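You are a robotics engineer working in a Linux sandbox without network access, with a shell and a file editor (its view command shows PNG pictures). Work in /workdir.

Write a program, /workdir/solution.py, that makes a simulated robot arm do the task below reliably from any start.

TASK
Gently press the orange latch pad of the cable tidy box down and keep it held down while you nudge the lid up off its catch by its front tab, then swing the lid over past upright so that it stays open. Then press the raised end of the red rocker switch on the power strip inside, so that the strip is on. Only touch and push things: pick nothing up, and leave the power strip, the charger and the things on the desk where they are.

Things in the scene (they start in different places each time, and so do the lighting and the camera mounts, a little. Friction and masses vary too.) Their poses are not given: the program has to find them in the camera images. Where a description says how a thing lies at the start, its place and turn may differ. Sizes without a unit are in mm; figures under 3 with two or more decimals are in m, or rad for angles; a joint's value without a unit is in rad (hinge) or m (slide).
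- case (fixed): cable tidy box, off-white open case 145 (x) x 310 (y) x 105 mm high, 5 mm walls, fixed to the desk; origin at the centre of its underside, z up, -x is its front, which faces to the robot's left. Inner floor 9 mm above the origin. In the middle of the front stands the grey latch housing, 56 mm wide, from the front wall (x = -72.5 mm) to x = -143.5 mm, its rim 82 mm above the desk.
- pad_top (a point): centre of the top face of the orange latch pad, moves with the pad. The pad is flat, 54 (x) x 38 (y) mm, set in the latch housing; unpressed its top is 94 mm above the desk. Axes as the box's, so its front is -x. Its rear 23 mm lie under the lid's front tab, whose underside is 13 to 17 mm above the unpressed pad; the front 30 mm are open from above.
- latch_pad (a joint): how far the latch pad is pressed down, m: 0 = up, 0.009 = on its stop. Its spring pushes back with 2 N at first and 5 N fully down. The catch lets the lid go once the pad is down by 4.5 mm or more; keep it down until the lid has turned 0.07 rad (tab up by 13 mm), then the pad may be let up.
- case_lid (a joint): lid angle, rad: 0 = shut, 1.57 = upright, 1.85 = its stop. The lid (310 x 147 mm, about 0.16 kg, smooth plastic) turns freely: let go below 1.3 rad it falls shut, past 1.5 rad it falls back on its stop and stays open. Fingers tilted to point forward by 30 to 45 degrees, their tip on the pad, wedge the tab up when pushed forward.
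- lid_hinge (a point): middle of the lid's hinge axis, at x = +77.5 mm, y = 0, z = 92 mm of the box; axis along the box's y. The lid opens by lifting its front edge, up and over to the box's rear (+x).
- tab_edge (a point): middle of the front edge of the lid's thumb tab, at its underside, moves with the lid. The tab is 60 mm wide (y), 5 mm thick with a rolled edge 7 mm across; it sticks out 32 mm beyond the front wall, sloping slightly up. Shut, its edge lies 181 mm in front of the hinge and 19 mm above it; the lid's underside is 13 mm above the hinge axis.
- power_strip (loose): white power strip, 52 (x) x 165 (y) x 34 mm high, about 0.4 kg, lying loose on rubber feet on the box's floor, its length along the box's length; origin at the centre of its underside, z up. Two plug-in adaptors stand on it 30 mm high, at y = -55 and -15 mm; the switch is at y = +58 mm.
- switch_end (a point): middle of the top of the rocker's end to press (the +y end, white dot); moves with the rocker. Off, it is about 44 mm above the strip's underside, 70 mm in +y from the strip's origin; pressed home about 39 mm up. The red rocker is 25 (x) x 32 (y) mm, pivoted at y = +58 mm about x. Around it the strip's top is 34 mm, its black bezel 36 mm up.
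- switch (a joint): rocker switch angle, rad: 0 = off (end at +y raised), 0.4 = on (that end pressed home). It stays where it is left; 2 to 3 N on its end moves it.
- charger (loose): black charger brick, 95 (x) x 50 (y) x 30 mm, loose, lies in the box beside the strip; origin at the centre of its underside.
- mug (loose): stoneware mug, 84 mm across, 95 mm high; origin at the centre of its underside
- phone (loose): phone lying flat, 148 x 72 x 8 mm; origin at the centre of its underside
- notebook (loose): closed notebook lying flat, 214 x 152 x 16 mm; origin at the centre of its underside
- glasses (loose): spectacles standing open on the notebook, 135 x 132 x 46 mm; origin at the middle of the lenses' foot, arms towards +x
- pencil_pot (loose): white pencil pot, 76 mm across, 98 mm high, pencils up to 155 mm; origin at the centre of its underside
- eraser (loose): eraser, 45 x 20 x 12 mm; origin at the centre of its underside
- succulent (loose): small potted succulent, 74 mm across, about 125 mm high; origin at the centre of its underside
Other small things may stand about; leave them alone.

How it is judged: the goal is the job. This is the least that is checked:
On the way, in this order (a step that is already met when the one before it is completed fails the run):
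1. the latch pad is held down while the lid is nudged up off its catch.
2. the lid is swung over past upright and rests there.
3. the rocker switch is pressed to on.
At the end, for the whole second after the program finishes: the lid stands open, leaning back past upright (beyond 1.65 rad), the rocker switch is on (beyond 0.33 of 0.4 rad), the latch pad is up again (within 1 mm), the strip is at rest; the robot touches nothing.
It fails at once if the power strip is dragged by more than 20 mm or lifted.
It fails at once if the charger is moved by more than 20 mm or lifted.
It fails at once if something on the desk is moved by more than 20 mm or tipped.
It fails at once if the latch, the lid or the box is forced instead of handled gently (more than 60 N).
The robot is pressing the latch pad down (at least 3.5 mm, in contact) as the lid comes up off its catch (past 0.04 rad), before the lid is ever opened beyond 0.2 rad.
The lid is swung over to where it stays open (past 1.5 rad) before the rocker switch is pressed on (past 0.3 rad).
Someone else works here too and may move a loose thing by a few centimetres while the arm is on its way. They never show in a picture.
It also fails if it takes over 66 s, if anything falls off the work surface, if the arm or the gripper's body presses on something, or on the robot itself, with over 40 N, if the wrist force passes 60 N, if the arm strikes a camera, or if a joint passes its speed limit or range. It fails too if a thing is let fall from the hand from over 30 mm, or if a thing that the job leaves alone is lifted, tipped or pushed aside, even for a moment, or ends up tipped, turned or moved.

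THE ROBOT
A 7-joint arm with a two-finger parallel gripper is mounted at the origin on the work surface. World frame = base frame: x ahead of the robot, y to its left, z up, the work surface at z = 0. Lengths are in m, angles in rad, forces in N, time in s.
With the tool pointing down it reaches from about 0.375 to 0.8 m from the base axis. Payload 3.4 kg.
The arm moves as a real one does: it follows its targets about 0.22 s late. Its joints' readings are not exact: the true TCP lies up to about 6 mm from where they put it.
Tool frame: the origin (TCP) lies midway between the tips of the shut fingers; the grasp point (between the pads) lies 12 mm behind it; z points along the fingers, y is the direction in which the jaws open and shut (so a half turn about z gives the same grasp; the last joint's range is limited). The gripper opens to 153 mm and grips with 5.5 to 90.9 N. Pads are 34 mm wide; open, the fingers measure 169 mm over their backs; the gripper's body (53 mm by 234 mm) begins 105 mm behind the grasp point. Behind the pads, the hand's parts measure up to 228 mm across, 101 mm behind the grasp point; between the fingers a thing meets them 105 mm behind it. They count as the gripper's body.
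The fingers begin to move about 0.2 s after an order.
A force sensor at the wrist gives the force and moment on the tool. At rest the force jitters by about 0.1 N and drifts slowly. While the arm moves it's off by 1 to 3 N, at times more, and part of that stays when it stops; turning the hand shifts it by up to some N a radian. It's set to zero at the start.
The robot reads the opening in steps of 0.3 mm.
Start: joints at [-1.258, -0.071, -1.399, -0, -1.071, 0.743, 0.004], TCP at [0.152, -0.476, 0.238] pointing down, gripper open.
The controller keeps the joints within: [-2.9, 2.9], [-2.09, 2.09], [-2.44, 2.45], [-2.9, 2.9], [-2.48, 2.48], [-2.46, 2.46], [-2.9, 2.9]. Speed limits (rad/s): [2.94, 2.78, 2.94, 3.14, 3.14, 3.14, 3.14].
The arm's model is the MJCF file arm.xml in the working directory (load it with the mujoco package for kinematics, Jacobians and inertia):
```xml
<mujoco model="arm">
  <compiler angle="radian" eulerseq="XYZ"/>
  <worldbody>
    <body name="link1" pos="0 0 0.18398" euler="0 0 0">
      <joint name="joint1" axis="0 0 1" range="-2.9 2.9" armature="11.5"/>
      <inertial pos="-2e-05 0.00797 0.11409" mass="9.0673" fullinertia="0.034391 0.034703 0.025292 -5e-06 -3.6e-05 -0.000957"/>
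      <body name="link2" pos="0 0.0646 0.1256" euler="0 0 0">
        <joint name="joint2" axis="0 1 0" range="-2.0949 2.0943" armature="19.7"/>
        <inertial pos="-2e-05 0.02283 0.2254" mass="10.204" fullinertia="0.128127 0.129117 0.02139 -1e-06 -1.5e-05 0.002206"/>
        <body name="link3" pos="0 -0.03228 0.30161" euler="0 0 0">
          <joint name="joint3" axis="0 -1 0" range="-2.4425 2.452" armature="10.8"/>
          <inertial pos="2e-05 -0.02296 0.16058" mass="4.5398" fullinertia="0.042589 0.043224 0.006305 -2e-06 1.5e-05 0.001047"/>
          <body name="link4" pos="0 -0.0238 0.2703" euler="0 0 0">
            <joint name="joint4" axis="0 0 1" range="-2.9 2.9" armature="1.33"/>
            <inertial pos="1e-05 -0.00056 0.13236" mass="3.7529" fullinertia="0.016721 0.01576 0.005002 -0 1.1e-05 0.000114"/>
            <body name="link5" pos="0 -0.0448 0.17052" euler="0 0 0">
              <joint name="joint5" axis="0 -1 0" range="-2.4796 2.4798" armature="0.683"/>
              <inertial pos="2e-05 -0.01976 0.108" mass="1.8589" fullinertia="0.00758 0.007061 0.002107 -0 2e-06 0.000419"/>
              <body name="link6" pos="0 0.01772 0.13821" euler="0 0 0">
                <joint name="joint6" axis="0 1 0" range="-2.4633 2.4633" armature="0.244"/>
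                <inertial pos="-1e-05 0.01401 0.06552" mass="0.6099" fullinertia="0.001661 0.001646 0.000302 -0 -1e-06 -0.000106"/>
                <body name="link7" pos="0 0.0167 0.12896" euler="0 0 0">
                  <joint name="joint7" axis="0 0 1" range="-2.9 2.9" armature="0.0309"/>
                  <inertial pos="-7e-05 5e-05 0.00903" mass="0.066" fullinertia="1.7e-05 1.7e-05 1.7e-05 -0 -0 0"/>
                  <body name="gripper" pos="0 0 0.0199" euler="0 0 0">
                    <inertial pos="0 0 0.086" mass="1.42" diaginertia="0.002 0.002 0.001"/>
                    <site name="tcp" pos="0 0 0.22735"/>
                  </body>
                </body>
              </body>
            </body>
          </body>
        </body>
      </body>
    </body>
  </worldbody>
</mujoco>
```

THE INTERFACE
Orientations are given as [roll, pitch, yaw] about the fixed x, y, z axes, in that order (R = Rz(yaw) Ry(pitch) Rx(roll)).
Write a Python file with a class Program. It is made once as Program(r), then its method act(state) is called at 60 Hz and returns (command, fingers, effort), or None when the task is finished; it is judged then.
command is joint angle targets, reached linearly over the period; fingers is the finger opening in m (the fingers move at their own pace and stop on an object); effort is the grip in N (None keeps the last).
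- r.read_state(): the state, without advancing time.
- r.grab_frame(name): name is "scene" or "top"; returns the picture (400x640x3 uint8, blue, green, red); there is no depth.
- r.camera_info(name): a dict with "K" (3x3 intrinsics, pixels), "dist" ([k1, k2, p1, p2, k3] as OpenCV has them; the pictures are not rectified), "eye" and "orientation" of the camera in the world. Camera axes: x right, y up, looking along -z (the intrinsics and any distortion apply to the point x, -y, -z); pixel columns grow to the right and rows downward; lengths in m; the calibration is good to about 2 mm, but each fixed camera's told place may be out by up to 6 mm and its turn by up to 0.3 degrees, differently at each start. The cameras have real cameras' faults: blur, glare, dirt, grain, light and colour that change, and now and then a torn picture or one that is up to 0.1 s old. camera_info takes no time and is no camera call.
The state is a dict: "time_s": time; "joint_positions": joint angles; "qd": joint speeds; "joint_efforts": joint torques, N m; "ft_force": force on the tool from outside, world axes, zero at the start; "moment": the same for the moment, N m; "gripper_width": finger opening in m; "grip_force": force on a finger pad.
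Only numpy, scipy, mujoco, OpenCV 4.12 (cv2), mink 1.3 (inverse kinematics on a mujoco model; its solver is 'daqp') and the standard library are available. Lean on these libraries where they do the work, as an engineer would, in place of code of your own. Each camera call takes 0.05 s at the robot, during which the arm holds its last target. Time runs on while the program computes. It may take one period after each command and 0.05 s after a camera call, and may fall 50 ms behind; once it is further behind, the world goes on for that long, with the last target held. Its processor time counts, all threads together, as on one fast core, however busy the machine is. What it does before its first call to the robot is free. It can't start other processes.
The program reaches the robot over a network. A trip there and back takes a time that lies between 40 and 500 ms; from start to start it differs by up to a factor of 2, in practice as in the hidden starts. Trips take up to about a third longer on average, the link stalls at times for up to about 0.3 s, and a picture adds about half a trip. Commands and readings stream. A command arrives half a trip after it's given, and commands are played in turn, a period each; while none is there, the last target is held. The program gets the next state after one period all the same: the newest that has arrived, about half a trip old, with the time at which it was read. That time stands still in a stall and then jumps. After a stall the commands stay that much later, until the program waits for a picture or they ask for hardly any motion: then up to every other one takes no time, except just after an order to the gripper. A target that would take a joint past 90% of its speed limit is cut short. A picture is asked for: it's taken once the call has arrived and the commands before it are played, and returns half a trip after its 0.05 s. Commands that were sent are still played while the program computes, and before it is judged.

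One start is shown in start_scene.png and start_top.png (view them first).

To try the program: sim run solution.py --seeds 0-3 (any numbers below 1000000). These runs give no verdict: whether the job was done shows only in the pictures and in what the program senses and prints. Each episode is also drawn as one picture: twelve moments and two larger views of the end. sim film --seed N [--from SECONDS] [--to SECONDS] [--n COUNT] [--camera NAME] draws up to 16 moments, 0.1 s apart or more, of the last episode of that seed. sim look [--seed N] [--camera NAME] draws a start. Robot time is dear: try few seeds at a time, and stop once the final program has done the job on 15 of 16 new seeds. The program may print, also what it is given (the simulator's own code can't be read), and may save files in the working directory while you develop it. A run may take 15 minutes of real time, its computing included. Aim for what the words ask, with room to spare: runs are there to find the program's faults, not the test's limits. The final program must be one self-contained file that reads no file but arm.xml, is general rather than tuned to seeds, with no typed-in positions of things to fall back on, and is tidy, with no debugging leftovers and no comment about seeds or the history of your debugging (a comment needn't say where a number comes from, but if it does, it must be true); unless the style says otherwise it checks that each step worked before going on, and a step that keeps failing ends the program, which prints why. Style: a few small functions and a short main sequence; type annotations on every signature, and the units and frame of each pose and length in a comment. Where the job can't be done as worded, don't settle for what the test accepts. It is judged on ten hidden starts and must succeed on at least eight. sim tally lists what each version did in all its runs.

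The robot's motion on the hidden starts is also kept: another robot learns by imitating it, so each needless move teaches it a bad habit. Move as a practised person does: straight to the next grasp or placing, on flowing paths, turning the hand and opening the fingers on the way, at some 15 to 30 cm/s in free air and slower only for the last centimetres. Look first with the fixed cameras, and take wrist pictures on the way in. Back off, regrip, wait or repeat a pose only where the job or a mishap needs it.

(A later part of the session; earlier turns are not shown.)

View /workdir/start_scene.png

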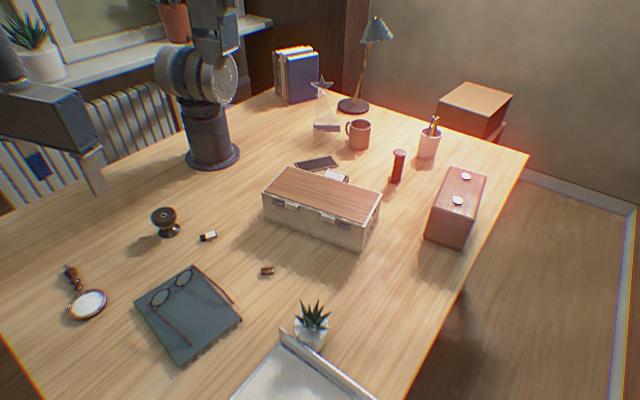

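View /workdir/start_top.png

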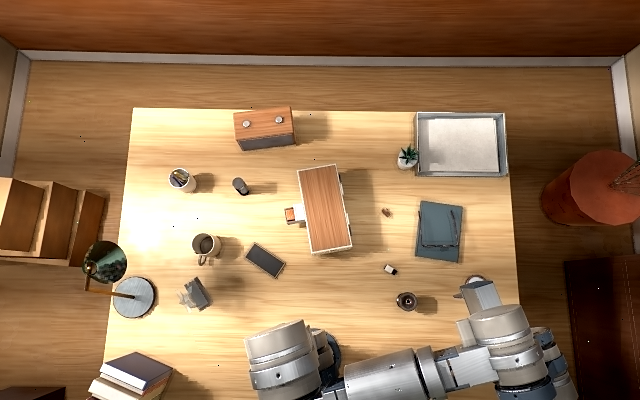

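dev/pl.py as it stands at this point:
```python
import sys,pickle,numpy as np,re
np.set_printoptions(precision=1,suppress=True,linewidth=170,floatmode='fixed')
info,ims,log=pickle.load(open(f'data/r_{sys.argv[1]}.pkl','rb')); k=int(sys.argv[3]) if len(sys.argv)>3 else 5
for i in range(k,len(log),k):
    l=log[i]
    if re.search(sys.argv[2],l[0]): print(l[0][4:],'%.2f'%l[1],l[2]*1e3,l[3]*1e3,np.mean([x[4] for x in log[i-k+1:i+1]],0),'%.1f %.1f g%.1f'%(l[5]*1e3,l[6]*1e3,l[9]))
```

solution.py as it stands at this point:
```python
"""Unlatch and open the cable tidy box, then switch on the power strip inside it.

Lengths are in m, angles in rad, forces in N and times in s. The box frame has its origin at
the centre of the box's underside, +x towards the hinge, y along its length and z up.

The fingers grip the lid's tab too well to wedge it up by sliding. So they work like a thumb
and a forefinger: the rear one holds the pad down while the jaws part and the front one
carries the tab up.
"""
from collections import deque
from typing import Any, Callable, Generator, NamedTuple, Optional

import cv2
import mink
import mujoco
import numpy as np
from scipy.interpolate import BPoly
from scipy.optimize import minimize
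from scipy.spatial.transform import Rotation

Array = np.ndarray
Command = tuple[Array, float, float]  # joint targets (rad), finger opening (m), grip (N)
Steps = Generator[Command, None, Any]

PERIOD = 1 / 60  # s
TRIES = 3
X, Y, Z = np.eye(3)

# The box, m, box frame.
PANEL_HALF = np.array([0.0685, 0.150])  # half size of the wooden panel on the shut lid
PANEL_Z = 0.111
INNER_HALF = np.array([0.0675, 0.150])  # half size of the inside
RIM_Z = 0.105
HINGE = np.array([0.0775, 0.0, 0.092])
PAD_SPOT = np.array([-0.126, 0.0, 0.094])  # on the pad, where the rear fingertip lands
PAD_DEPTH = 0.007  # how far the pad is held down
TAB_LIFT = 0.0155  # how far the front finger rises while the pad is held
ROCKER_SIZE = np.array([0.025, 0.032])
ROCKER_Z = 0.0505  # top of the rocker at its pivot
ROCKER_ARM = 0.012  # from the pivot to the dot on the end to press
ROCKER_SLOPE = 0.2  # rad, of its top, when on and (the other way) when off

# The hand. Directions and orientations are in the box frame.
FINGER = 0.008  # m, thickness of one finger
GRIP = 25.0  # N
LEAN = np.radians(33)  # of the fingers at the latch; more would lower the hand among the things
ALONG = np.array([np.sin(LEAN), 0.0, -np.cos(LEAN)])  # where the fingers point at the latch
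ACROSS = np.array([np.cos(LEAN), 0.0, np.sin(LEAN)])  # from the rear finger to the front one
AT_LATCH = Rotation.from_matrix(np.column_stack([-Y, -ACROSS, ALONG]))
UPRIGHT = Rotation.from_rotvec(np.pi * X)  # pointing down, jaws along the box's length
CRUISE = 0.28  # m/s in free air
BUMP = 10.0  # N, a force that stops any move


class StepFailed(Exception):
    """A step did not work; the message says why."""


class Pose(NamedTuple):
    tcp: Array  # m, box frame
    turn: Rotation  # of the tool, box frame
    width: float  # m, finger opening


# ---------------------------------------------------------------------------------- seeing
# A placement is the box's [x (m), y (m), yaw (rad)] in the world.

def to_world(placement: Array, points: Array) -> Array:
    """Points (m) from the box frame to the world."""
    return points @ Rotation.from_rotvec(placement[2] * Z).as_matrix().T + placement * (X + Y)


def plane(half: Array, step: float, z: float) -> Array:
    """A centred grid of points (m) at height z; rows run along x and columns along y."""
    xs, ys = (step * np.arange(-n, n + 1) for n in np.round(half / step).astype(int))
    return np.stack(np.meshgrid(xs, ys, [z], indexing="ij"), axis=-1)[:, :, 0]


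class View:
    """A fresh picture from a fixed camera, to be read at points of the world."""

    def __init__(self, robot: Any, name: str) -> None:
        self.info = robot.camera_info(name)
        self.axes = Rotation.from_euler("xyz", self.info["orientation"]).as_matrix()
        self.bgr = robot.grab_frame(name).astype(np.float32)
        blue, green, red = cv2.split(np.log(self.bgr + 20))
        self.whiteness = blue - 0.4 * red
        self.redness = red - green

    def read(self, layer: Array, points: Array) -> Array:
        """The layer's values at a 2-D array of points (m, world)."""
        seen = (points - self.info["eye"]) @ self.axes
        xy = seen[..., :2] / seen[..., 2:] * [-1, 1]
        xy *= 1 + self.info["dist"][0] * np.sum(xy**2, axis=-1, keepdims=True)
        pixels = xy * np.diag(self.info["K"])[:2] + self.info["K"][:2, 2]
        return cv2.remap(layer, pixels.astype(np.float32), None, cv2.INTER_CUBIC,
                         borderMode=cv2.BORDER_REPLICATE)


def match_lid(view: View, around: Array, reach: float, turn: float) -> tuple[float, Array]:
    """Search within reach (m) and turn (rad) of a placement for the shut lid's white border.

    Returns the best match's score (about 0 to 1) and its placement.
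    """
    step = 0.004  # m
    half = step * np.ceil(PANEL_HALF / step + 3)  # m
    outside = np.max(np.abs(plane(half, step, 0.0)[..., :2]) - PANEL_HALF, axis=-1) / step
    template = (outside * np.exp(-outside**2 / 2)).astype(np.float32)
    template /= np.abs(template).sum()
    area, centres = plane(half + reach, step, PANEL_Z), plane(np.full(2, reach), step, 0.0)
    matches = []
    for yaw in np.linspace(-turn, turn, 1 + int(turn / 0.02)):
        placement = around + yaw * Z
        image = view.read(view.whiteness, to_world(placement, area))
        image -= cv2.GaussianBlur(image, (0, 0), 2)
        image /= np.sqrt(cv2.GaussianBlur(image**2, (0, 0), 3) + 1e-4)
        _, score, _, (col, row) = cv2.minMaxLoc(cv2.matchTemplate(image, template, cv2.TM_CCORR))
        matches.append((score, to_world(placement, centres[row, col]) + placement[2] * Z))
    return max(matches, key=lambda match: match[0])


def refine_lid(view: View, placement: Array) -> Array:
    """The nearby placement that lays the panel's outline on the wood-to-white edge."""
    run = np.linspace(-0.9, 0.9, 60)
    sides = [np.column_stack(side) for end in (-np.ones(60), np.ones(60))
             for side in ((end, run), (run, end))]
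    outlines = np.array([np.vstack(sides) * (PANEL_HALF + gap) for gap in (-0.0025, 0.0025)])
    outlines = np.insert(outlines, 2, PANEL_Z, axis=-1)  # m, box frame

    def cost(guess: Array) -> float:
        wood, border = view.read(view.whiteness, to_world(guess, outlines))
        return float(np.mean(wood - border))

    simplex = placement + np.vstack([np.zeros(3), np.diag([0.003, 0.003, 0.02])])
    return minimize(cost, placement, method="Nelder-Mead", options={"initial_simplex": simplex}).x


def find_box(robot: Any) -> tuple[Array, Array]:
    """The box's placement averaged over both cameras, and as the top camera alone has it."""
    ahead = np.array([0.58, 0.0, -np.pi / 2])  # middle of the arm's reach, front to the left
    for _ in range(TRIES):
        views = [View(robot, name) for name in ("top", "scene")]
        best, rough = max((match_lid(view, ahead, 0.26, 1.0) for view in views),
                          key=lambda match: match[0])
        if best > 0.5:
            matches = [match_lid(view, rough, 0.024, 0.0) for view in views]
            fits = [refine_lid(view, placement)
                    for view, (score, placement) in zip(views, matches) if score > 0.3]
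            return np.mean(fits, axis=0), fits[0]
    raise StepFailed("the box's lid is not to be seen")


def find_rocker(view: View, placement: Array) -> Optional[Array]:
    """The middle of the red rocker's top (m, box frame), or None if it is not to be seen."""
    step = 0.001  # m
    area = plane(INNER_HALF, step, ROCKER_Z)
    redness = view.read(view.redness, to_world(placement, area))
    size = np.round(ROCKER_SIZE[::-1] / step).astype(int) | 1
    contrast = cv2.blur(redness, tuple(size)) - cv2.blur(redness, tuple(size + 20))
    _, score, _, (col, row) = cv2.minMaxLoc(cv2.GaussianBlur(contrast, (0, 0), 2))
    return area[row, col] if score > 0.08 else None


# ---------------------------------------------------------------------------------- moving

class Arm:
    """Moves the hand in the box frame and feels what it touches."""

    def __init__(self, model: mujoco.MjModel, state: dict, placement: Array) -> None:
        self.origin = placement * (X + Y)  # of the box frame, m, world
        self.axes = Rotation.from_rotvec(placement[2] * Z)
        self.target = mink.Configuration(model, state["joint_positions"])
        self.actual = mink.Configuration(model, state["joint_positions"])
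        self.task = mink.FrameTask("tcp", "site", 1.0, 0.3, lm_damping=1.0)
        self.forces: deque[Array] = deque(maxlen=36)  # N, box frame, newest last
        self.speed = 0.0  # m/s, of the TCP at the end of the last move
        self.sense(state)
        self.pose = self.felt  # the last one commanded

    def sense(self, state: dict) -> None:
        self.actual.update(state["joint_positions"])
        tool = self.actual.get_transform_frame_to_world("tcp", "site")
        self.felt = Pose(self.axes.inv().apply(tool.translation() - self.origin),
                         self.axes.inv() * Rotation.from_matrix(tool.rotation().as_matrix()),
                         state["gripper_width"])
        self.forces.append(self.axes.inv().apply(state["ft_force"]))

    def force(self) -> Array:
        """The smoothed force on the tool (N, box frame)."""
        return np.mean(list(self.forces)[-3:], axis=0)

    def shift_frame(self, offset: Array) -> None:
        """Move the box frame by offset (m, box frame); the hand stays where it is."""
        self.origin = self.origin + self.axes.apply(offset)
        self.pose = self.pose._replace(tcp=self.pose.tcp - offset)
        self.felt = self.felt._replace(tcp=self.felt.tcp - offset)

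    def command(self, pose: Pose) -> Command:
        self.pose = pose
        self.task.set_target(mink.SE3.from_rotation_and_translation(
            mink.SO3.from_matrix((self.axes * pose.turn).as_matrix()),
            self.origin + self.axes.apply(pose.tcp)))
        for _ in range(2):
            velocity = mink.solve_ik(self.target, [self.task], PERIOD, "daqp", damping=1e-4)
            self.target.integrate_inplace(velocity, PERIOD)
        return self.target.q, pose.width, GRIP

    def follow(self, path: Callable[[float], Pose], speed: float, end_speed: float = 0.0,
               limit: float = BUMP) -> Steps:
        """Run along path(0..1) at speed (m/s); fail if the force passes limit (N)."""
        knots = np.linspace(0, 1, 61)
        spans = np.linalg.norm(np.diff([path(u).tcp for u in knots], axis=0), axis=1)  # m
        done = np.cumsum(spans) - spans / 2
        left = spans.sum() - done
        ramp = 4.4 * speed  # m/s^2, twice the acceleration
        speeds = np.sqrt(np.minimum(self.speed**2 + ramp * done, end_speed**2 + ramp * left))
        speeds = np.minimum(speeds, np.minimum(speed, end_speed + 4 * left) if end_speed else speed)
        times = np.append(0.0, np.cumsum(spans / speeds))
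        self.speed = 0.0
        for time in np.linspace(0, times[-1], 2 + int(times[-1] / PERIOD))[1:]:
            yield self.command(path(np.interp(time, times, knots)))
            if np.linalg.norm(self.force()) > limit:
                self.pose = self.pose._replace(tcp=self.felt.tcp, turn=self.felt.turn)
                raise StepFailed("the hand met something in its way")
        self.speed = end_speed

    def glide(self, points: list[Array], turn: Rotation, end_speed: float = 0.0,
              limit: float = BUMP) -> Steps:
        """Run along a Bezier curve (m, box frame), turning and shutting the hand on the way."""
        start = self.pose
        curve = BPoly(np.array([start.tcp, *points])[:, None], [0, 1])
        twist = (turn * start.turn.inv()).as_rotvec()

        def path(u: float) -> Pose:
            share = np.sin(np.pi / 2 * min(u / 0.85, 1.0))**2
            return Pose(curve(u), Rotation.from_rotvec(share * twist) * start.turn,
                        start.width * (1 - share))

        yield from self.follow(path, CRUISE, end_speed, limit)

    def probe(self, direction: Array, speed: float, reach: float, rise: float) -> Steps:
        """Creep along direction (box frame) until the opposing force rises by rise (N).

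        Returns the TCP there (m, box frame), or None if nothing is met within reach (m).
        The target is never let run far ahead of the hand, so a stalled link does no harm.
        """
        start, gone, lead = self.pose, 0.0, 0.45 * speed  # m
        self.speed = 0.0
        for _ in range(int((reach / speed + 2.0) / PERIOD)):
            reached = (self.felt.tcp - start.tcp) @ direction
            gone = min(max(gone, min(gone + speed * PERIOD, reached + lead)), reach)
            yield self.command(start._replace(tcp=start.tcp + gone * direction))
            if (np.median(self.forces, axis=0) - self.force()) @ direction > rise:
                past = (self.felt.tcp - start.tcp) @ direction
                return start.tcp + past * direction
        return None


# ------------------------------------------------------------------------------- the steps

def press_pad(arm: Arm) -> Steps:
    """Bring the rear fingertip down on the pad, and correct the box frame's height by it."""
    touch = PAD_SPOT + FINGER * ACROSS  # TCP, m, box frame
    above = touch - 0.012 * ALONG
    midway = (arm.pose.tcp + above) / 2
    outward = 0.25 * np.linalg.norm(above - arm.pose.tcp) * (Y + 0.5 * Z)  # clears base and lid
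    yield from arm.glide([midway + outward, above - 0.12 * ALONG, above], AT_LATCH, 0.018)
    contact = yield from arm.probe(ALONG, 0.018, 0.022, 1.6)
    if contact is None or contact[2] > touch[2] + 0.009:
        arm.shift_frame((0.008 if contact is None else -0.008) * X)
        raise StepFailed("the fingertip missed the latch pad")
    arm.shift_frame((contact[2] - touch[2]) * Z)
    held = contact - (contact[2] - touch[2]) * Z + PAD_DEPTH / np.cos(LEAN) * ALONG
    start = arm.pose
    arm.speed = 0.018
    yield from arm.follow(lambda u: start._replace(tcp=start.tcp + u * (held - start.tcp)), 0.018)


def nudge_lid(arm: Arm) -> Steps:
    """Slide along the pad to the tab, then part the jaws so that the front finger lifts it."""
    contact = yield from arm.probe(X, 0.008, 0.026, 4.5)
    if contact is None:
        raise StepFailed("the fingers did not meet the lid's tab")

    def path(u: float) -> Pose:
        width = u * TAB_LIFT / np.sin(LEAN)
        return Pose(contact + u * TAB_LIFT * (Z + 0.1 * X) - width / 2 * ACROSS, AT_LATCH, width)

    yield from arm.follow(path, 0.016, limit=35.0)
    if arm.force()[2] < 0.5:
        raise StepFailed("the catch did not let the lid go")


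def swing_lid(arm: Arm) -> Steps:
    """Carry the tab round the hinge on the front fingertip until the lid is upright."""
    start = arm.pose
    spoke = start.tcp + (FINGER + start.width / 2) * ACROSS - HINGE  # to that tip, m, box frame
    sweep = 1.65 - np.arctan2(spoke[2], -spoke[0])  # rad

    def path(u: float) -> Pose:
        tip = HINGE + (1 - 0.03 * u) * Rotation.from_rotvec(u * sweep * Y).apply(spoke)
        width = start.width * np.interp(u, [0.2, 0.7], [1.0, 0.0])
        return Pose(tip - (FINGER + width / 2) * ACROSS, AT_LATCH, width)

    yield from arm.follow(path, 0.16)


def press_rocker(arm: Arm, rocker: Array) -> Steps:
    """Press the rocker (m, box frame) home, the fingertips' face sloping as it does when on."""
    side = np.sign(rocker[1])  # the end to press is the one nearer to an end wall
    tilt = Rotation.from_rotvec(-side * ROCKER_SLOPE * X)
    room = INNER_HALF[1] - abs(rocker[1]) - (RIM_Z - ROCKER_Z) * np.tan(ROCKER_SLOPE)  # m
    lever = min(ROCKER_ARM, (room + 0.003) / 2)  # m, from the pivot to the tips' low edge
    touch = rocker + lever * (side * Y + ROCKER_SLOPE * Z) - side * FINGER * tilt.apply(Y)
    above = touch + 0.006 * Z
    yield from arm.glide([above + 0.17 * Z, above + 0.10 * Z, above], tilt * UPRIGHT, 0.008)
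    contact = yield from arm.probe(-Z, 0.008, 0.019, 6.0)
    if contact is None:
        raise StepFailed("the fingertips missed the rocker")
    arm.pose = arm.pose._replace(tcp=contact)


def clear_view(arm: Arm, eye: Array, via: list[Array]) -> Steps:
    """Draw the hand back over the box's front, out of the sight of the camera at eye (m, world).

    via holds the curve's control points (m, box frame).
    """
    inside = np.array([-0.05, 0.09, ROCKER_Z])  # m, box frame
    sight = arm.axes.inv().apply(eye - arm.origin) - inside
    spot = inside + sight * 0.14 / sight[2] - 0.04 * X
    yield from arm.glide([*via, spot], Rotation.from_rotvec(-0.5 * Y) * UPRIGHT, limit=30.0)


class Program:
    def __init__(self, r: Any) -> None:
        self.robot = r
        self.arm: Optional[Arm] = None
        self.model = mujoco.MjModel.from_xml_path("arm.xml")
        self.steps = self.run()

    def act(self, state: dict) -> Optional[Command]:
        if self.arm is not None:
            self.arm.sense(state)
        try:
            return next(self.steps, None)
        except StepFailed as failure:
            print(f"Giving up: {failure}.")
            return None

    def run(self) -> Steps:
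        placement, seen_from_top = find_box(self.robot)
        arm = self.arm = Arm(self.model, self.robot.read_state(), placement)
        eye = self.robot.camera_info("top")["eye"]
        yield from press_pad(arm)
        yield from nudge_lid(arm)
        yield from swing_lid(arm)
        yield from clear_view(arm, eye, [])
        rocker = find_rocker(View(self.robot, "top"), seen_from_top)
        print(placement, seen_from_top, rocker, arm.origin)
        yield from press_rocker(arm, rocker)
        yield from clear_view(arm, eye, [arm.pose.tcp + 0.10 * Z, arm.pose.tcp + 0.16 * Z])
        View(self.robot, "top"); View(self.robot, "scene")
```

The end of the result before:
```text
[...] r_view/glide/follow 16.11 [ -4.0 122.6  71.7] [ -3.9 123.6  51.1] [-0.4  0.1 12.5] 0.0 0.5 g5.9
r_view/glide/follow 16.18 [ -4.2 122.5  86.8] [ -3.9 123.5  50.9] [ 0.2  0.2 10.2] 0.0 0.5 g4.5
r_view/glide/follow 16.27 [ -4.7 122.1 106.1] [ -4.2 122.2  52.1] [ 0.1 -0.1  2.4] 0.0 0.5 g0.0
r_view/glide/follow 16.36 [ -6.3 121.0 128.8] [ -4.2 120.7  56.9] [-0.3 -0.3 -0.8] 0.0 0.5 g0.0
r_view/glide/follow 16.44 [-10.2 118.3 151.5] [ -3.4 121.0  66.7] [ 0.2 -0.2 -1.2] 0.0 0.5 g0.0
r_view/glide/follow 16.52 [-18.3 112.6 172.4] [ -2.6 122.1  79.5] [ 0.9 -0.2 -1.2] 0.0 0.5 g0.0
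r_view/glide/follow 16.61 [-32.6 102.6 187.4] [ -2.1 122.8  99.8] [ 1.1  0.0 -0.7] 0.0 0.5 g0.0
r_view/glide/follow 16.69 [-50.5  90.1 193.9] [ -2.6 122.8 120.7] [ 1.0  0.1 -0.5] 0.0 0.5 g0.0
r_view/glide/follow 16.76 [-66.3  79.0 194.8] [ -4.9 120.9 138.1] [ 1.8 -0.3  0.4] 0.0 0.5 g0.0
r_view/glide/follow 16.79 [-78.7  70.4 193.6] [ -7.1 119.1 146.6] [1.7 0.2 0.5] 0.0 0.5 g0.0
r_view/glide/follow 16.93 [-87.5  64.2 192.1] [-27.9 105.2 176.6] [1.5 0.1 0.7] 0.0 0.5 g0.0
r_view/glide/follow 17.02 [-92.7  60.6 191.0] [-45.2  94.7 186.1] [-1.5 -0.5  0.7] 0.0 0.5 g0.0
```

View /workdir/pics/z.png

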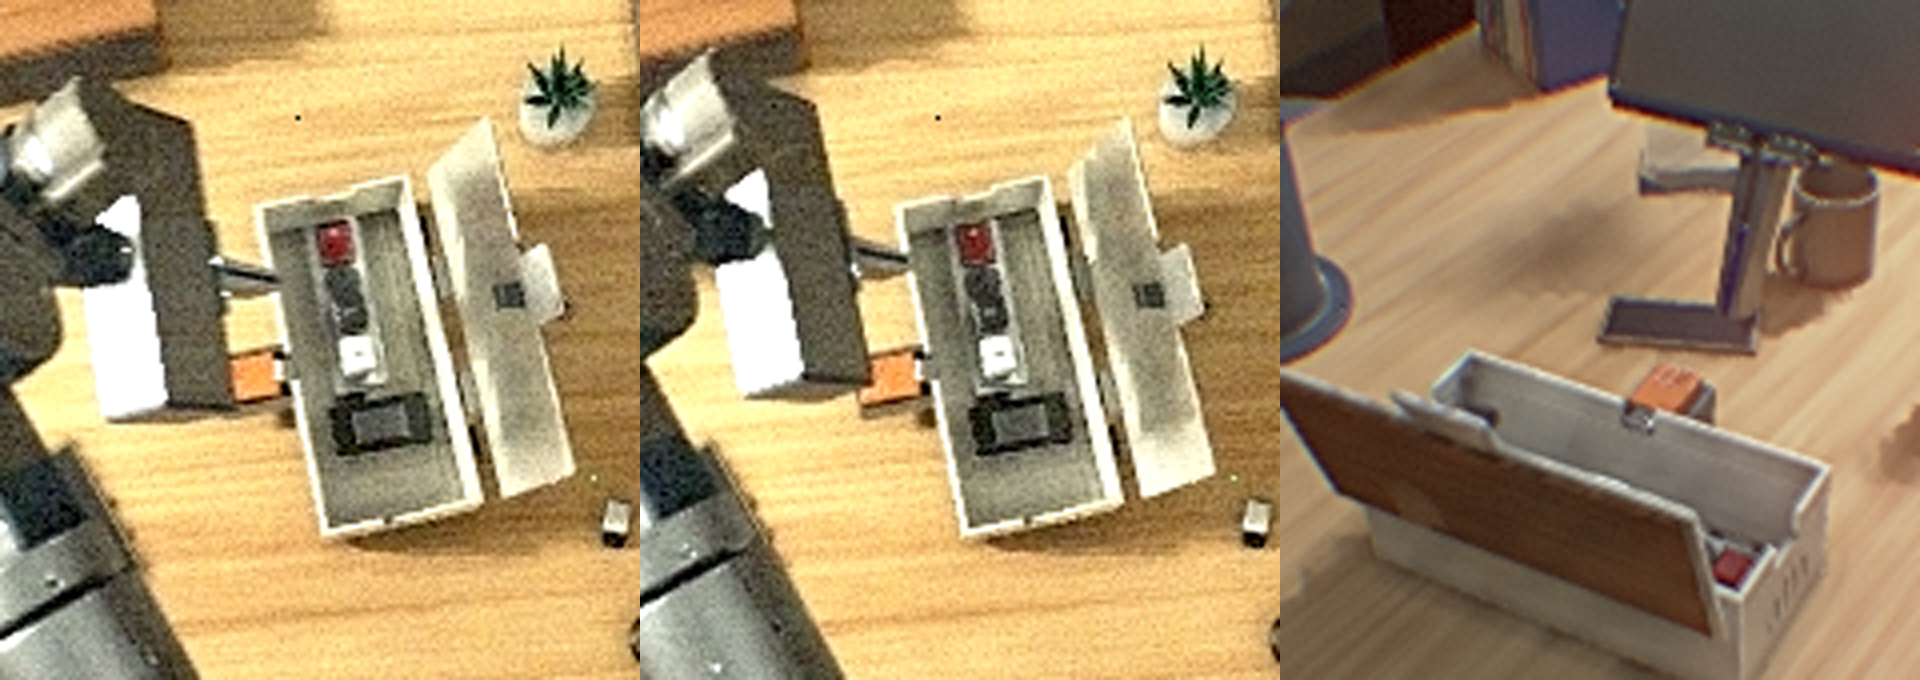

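```bash
cd /workdir; python dev/pl.py 0.2359 'rocker/probe|r_view' 1 | awk '$2>15.35 && $2<16.35'; python - <<'E'
import pickle,glob,cv2,numpy as np
info,ims,log=pickle.load(open('data/r_0.2359.pkl','rb'))
R=lambda a:cv2.resize(a,None,fx=20,fy=20,interpolation=cv2.INTER_CUBIC)
cv2.imwrite('pics/z.png',np.hstack([R(ims[2][1][176:206,308:338]),R(ims[3][1][176:206,308:338]),R(ims[4][1][207:237,318:348])]))
E
```

View /workdir/pics/z.png

View /workdir/pics/film_8_2.png

```text
press_rocker/probe 15.36 [ -4.0 122.6  52.6] [ -4.0 122.7  55.6] [-0.5 -0.4  0.4] 0.0 0.5 g0.0
press_rocker/probe 15.38 [ -4.0 122.6  52.5] [ -4.0 122.7  55.5] [-0.6 -0.4  0.1] 0.0 0.5 g0.0
press_rocker/probe 15.39 [ -4.0 122.6  52.3] [ -4.0 122.6  55.3] [-0.3 -0.4  0.4] 0.0 0.5 g0.0
press_rocker/probe 15.39 [ -4.0 122.6  52.2] [ -4.0 122.6  55.3] [-0.3 -0.4  0.4] 0.0 0.5 g0.0
press_rocker/probe 15.41 [ -4.0 122.6  52.1] [ -4.0 122.7  55.2] [-0.2 -0.2  0.4] 0.0 0.5 g0.0
press_rocker/probe 15.43 [ -4.0 122.6  51.9] [ -4.0 122.7  55.1] [-0.4 -0.1  0.3] 0.0 0.5 g0.0
press_rocker/probe 15.46 [ -4.0 122.6  51.8] [ -4.0 122.7  54.8] [-0.4 -0.3  0.4] 0.0 0.5 g0.1
press_rocker/probe 15.47 [ -4.0 122.6  51.7] [ -4.0 122.7  54.7] [-0.3 -0.6  1.9] 0.0 0.5 g0.7
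press_rocker/probe 15.48 [ -4.0 122.6  51.5] [ -4.0 122.6  54.6] [-0.2 -0.4  2.8] 0.0 0.5 g1.1
press_rocker/probe 15.50 [ -4.0 122.6  51.4] [ -4.0 122.7  54.5] [-0.6 -0.1  3.2] 0.0 0.5 g1.4
press_rocker/probe 15.52 [ -4.0 122.6  51.3] [ -4.0 122.7  54.4] [-0.3 -0.1  3.3] 0.0 0.5 g1.4
press_rocker/probe 15.54 [ -4.0 122.6  51.1] [ -4.0 122.8  54.3] [-0.7 -0.2  2.8] 0.0 0.5 g1.3
press_rocker/probe 15.56 [ -4.0 122.6  51.0] [ -4.0 122.8  54.2] [-0.6 -0.3  3.0] 0.0 0.5 g1.3
press_rocker/probe 15.57 [ -4.0 122.6  50.9] [ -4.0 122.9  54.1] [-0.8 -0.1  3.0] 0.0 0.5 g1.3
press_rocker/probe 15.58 [ -4.0 122.6  50.7] [ -4.0 122.9  54.0] [-0.7  0.1  3.1] 0.0 0.5 g1.4
press_rocker/probe 15.60 [ -4.0 122.6  50.6] [ -3.9 123.0  54.0] [-0.6 -0.1  3.1] 0.0 0.5 g1.4
press_rocker/probe 15.62 [ -4.0 122.6  50.5] [ -4.0 123.0  53.9] [-0.7  0.3  3.3] 0.0 0.5 g1.4
press_rocker/probe 15.63 [ -4.0 122.6  50.3] [ -4.0 123.1  53.7] [-0.9  0.3  3.2] 0.0 0.5 g1.5
press_rocker/probe 15.65 [ -4.0 122.6  50.2] [ -4.0 123.1  53.6] [-0.8  0.7  3.1] 0.0 0.5 g1.5
press_rocker/probe 15.68 [ -4.0 122.6  50.1] [ -4.0 123.2  53.4] [-0.9  1.2  3.4] 0.0 0.5 g1.6
press_rocker/probe 15.69 [ -4.0 122.6  49.9] [ -3.9 123.3  53.3] [-0.8  1.2  3.5] 0.0 0.5 g1.7
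press_rocker/probe 15.71 [ -4.0 122.6  49.8] [ -4.0 123.3  53.2] [-0.6  1.5  3.4] 0.0 0.5 g1.7
press_rocker/probe 15.72 [ -4.0 122.6  49.7] [ -3.9 123.4  53.0] [-0.5  1.4  3.6] 0.0 0.5 g1.8
press_rocker/probe 15.74 [ -4.0 122.6  49.5] [ -3.9 123.5  52.9] [-0.8  1.8  3.7] 0.0 0.5 g1.9
press_rocker/probe 15.76 [ -4.0 122.6  49.4] [ -3.9 123.5  52.8] [-1.0  1.9  3.8] 0.0 0.5 g1.9
press_rocker/probe 15.76 [ -4.0 122.6  49.3] [ -3.9 123.5  52.8] [-1.0  1.9  3.8] 0.0 0.5 g1.9
press_rocker/probe 15.78 [ -4.0 122.6  49.1] [ -3.9 123.6  52.6] [-0.9  2.2  3.5] 0.0 0.5 g2.0
press_rocker/probe 15.79 [ -4.0 122.6  49.0] [ -3.9 123.6  52.5] [-0.8  2.0  4.5] 0.0 0.5 g2.3
press_rocker/probe 15.82 [ -4.0 122.6  48.9] [ -3.9 123.7  52.3] [-1.1  2.4  5.7] 0.0 0.5 g2.9
press_rocker/probe 15.83 [ -4.0 122.6  48.7] [ -3.9 123.7  52.2] [-1.0  2.4  6.8] 0.0 0.5 g3.4
press_rocker/probe 15.85 [ -4.0 122.6  48.6] [ -3.9 123.7  52.1] [-1.1  2.1  7.8] 0.0 0.5 g3.9
press_rocker/probe 15.88 [ -4.0 122.6  48.5] [ -3.9 123.7  52.0] [-1.3  1.7  8.9] 0.0 0.5 g4.5
press_rocker/probe 15.89 [ -4.0 122.6  48.3] [ -3.9 123.8  51.9] [-1.2  1.9  9.8] 0.0 0.5 g4.8
r_view/glide/follow 15.90 [ -4.0 122.6  52.8] [ -3.9 123.7  51.9] [-1.5  2.0  9.9] 0.0 0.5 g4.9
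r_view/glide/follow 15.92 [ -4.0 122.6  53.7] [ -3.9 123.7  51.9] [-1.6  1.4 10.8] 0.0 0.5 g5.1
r_view/glide/follow 15.93 [ -4.0 122.6  54.7] [ -3.9 123.8  51.9] [-1.5  1.5 11.2] 0.0 0.5 g5.4
r_view/glide/follow 15.95 [ -4.0 122.6  55.6] [ -3.9 123.8  51.8] [-1.3  1.3 11.5] 0.0 0.5 g5.6
r_view/glide/follow 15.97 [ -4.0 122.6  56.5] [ -3.9 123.8  51.8] [-1.5  1.0 12.2] 0.0 0.5 g5.9
r_view/glide/follow 15.99 [ -4.0 122.6  57.8] [ -3.9 123.8  51.8] [-1.4  0.9 12.9] 0.0 0.5 g6.1
r_view/glide/follow 16.01 [ -4.0 122.6  59.4] [ -3.9 123.7  51.7] [-0.8  0.2 11.9] 0.0 0.5 g5.5
r_view/glide/follow 16.02 [ -4.0 122.6  61.0] [ -3.9 123.7  51.6] [-0.5  0.4 11.7] 0.0 0.5 g5.5
r_view/glide/follow 16.04 [ -4.0 122.6  62.8] [ -3.9 123.7  51.6] [-0.5  0.2 12.2] 0.0 0.5 g5.7
r_view/glide/follow 16.04 [ -4.0 122.6  64.8] [ -3.9 123.7  51.6] [-0.5  0.2 12.2] 0.0 0.5 g5.7
r_view/glide/follow 16.05 [ -4.0 122.6  66.9] [ -3.9 123.7  51.5] [-0.5  0.3 12.5] 0.0 0.5 g5.8
r_view/glide/follow 16.07 [ -4.0 122.6  69.3] [ -3.9 123.7  51.4] [-0.5  0.1 12.7] 0.0 0.5 g5.9
r_view/glide/follow 16.11 [ -4.0 122.6  71.7] [ -3.9 123.6  51.1] [ 0.1 -0.3 12.7] 0.0 0.5 g5.9
r_view/glide/follow 16.12 [ -4.0 122.6  74.5] [ -3.9 123.6  51.0] [ 0.1  0.4 11.5] 0.0 0.5 g5.6
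r_view/glide/follow 16.13 [ -4.1 122.6  77.3] [ -3.9 123.5  51.0] [ 0.3  0.3 10.8] 0.0 0.5 g5.3
r_view/glide/follow 16.15 [ -4.1 122.6  80.3] [ -4.0 123.5  50.9] [0.3 0.4 9.8] 0.0 0.5 g4.9
r_view/glide/follow 16.17 [ -4.1 122.5  83.5] [ -3.9 123.5  51.0] [0.3 0.1 9.5] 0.0 0.5 g4.6
r_view/glide/follow 16.18 [ -4.2 122.5  86.8] [ -3.9 123.5  50.9] [ 0.1 -0.2  9.4] 0.0 0.5 g4.5
r_view/glide/follow 16.19 [ -4.2 122.5  90.3] [ -3.9 123.5  51.0] [0.1 0.0 8.5] 0.0 0.5 g4.4
r_view/glide/follow 16.21 [ -4.3 122.4  94.0] [ -3.9 123.5  51.0] [ 0.5 -0.1  5.5] 0.0 0.5 g2.9
r_view/glide/follow 16.24 [ -4.4 122.4  97.9] [ -4.1 123.0  51.4] [-0.1  0.2 -0.6] 0.0 0.5 g0.0
r_view/glide/follow 16.26 [ -4.5 122.3 101.9] [ -4.1 122.7  51.7] [-0.3 -0.1 -0.9] 0.0 0.5 g0.0
r_view/glide/follow 16.27 [ -4.7 122.1 106.1] [ -4.2 122.2  52.1] [ 0.3 -0.4 -0.7] 0.0 0.5 g0.0
r_view/glide/follow 16.29 [ -4.9 122.0 110.5] [ -4.3 121.8  52.7] [-0.3 -0.2 -1.1] 0.0 0.5 g0.0
r_view/glide/follow 16.31 [ -5.2 121.8 115.0] [ -4.3 121.4  53.4] [-0.6 -0.4 -0.4] 0.0 0.5 g0.0
r_view/glide/follow 16.32 [ -5.5 121.6 119.6] [ -4.3 121.1  54.4] [-0.4 -0.2 -0.8] 0.0 0.5 g0.0
r_view/glide/follow 16.34 [ -5.9 121.3 124.2] [ -4.3 120.9  55.5] [ 0.1 -0.5 -0.8] 0.0 0.5 g0.0
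```

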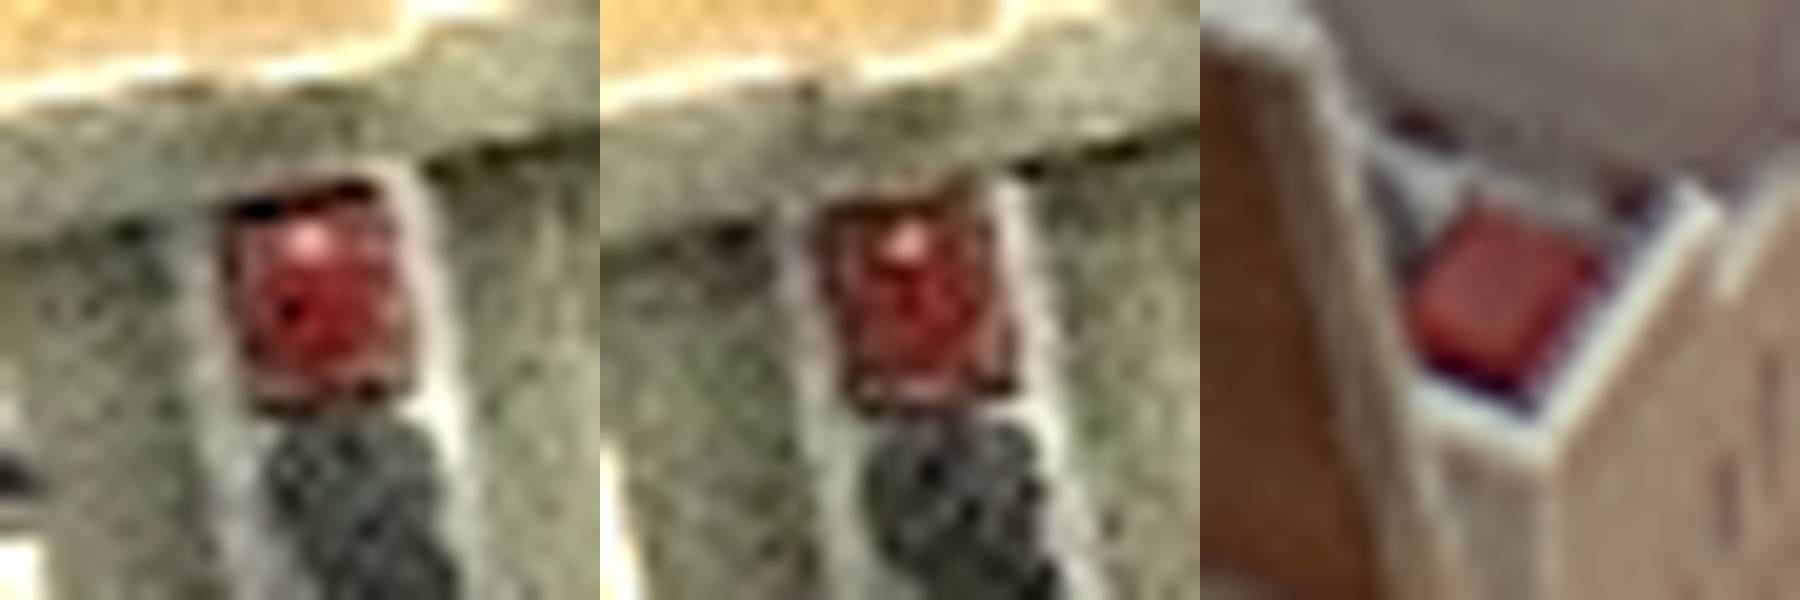

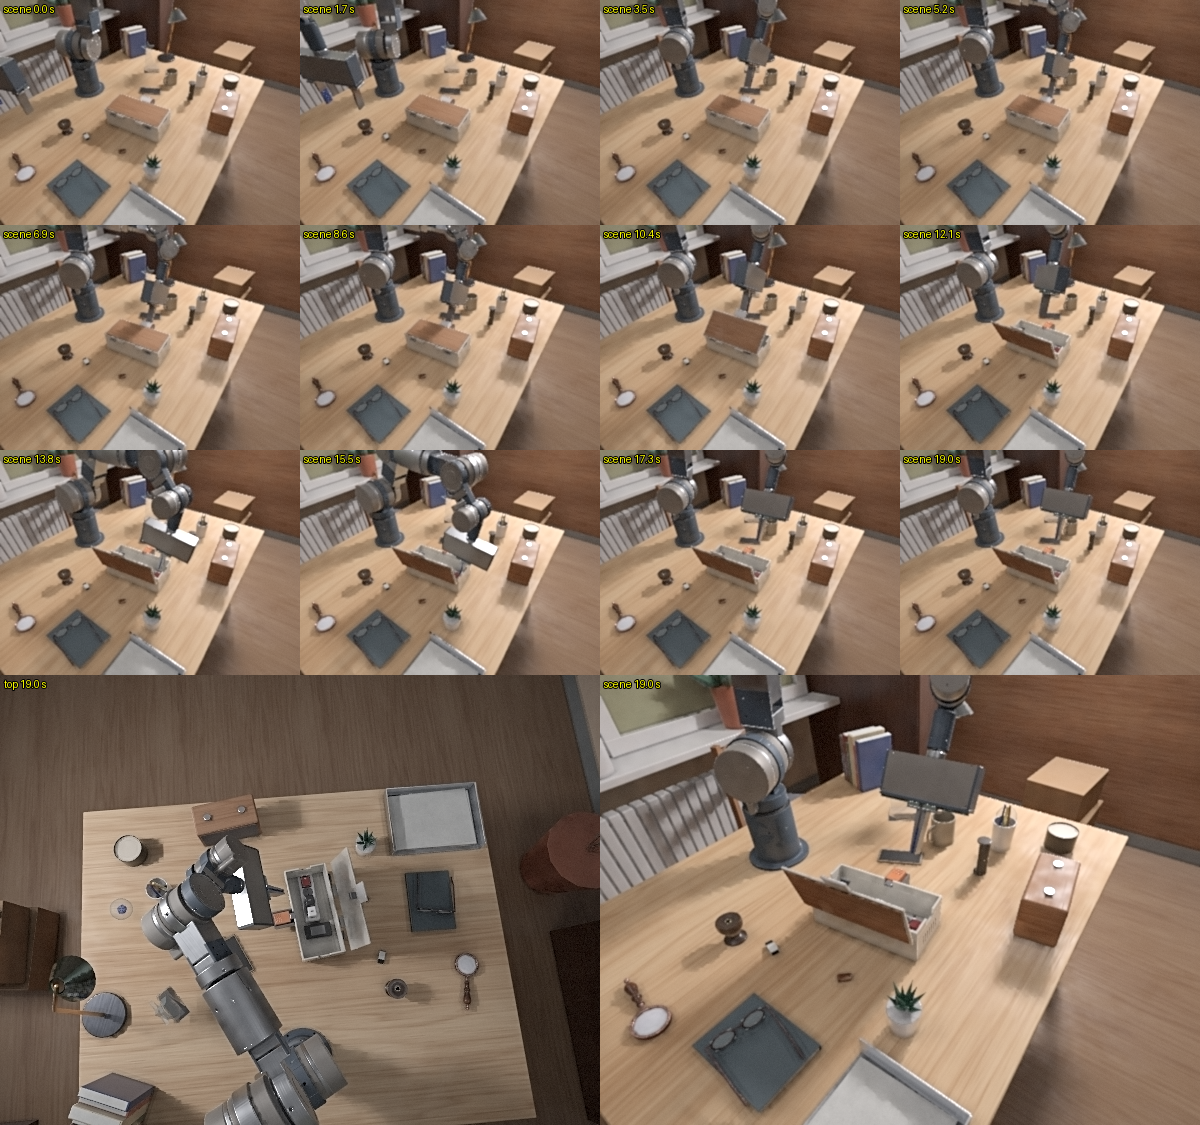

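```bash
cd /workdir; python - <<'E'
s=open('solution.py').read()
s=s[:s.index("        yield from press_rocker(arm, rocker)")]+'''        tilt=Rotation.from_rotvec(0.42*X)
        for k,e in enumerate([14,22,18,10,6,2,-2,-6,-10,-14,-18,-22,2,6,10,14]):
            p=rocker+e*1e-3*Y+FINGER*tilt.apply(Y)+.006*Z
            if k==0: yield from arm.glide([p+.17*Z,p+.1*Z,p],tilt*UPRIGHT,.008)
            else: yield from arm.glide([arm.pose.tcp+.012*Z,p+.003*Z,p],tilt*UPRIGHT,.008,30)
            for i in range(20): yield arm.command(arm.pose)
            c=yield from arm.probe(-Z,.008,.019,6.)
            if c is not None: arm.pose=arm.pose._replace(tcp=c)
        yield from arm.glide([arm.pose.tcp+.05*Z],tilt*UPRIGHT,0,30)
'''+open('dev/hook.py').read()
open('dev/t.py','w').write(s)
E
cp data/r_0.2359.pkl data/first.pkl; sim run dev/t.py --seeds 2; sim tally; cat > dev/curves.py <<'E'
import sys,pickle,numpy as np,cv2
info,ims,log=pickle.load(open('data/r_0.2359.pkl','rb'))
st=[i for i in range(1,len(log)) if log[i][0]=='run/probe' and log[i-1][0]!='run/probe']
tiles=[]
for i in st:
    j=i
    while log[j][0]=='run/probe': j+=1
    seg=log[i:j+40]; im=np.full((240,470,3),255,'u1')
    for z in range(42,59,2): x=int((58-z)*28)+10; cv2.line(im,(x,0),(x,240),(220,220,220)); cv2.putText(im,str(z),(x-8,235),0,.35,0)
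    for f in(0,3,6,9,12): cv2.line(im,(0,190-f*10),(470,190-f*10),(220,220,220))
    for ax,c in((2,(0,0,200)),(1,(200,0,0))):
        cv2.polylines(im,[np.array([((58-(l[3][2]*1e3-3.26))*28+10,190-l[4][ax]*10) for l in seg]).astype(int)],0,c)
    cv2.putText(im,'e=%.0f'%(log[i][2][1]*1e3-7.3-119),(5,20),0,.6,0); tiles.append(im)
while len(tiles)%4: tiles.append(tiles[0]*0)
cv2.imwrite('pics/z.png',np.vstack([np.hstack(tiles[i:i+4]) for i in range(0,len(tiles),4)]))
E
python dev/curves.py
```

View /workdir/pics/z.png

```text
seed 2: stopped at 14.04 s: the force at the wrist passed 60 N (14.04 s, 0.33 s of it while the program computed)
  peaks (forces smoothed over 0.04 s; joint_speed as a share of its limit): {'wrist_N': 72.32, 'joint_speed': 0.86}
  printed:
    [ 0.48563839 -0.07725767 -1.44518496] [ 0.49043563 -0.07846054 -1.44526232] [-0.004   0.119   0.0505] [ 0.48563839 -0.07725767 -0.00085437]
    Giving up: the hand met something in its way.
    log 0.2359
seed 2 drawn, picture: /workdir/pics/film_9_2.png
1 run
version 1, dev/grab.py: 4 runs, on seeds 0-3; peak wrist force 0 N, highest fall 0 mm, largest shift of a thing to be left alone 0 mm
version 2, dev/show.py: 1 runs, on seeds 2; peak wrist force 1 N, highest fall 0 mm, largest shift of a thing to be left alone 0 mm
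version 3, dev/e1.py: 1 runs, on seeds 2; peak wrist force 43 N, highest fall 0 mm, largest shift of a thing to be left alone 0 mm
version 4, dev/e1.py: 1 runs, on seeds 2; peak wrist force 30 N, highest fall 0 mm, largest shift of a thing to be left alone 0 mm
version 5, dev/t.py: 1 runs, on seeds 2; peak wrist force 21 N, highest fall 0 mm, largest shift of a thing to be left alone 1 mm
version 6, dev/t.py: 1 runs, on seeds 2; peak wrist force 72 N, highest fall 0 mm, largest shift of a thing to be left alone 0 mm
The program as it stands hasn't run.
Traceback (most recent call last):
  File "/workdir/dev/curves.py", line 15, in <module>
    cv2.imwrite('pics/z.png',np.vstack([np.hstack(tiles[i:i+4]) for i in range(0,len(tiles),4)]))
                             ~~~~~~~~~^^^^^^^^^^^^^^^^^^^^^^^^^^^^^^^^^^^^^^^^^^^^^^^^^^^^^^^^^^
ValueError: need at least one array to concatenate
```

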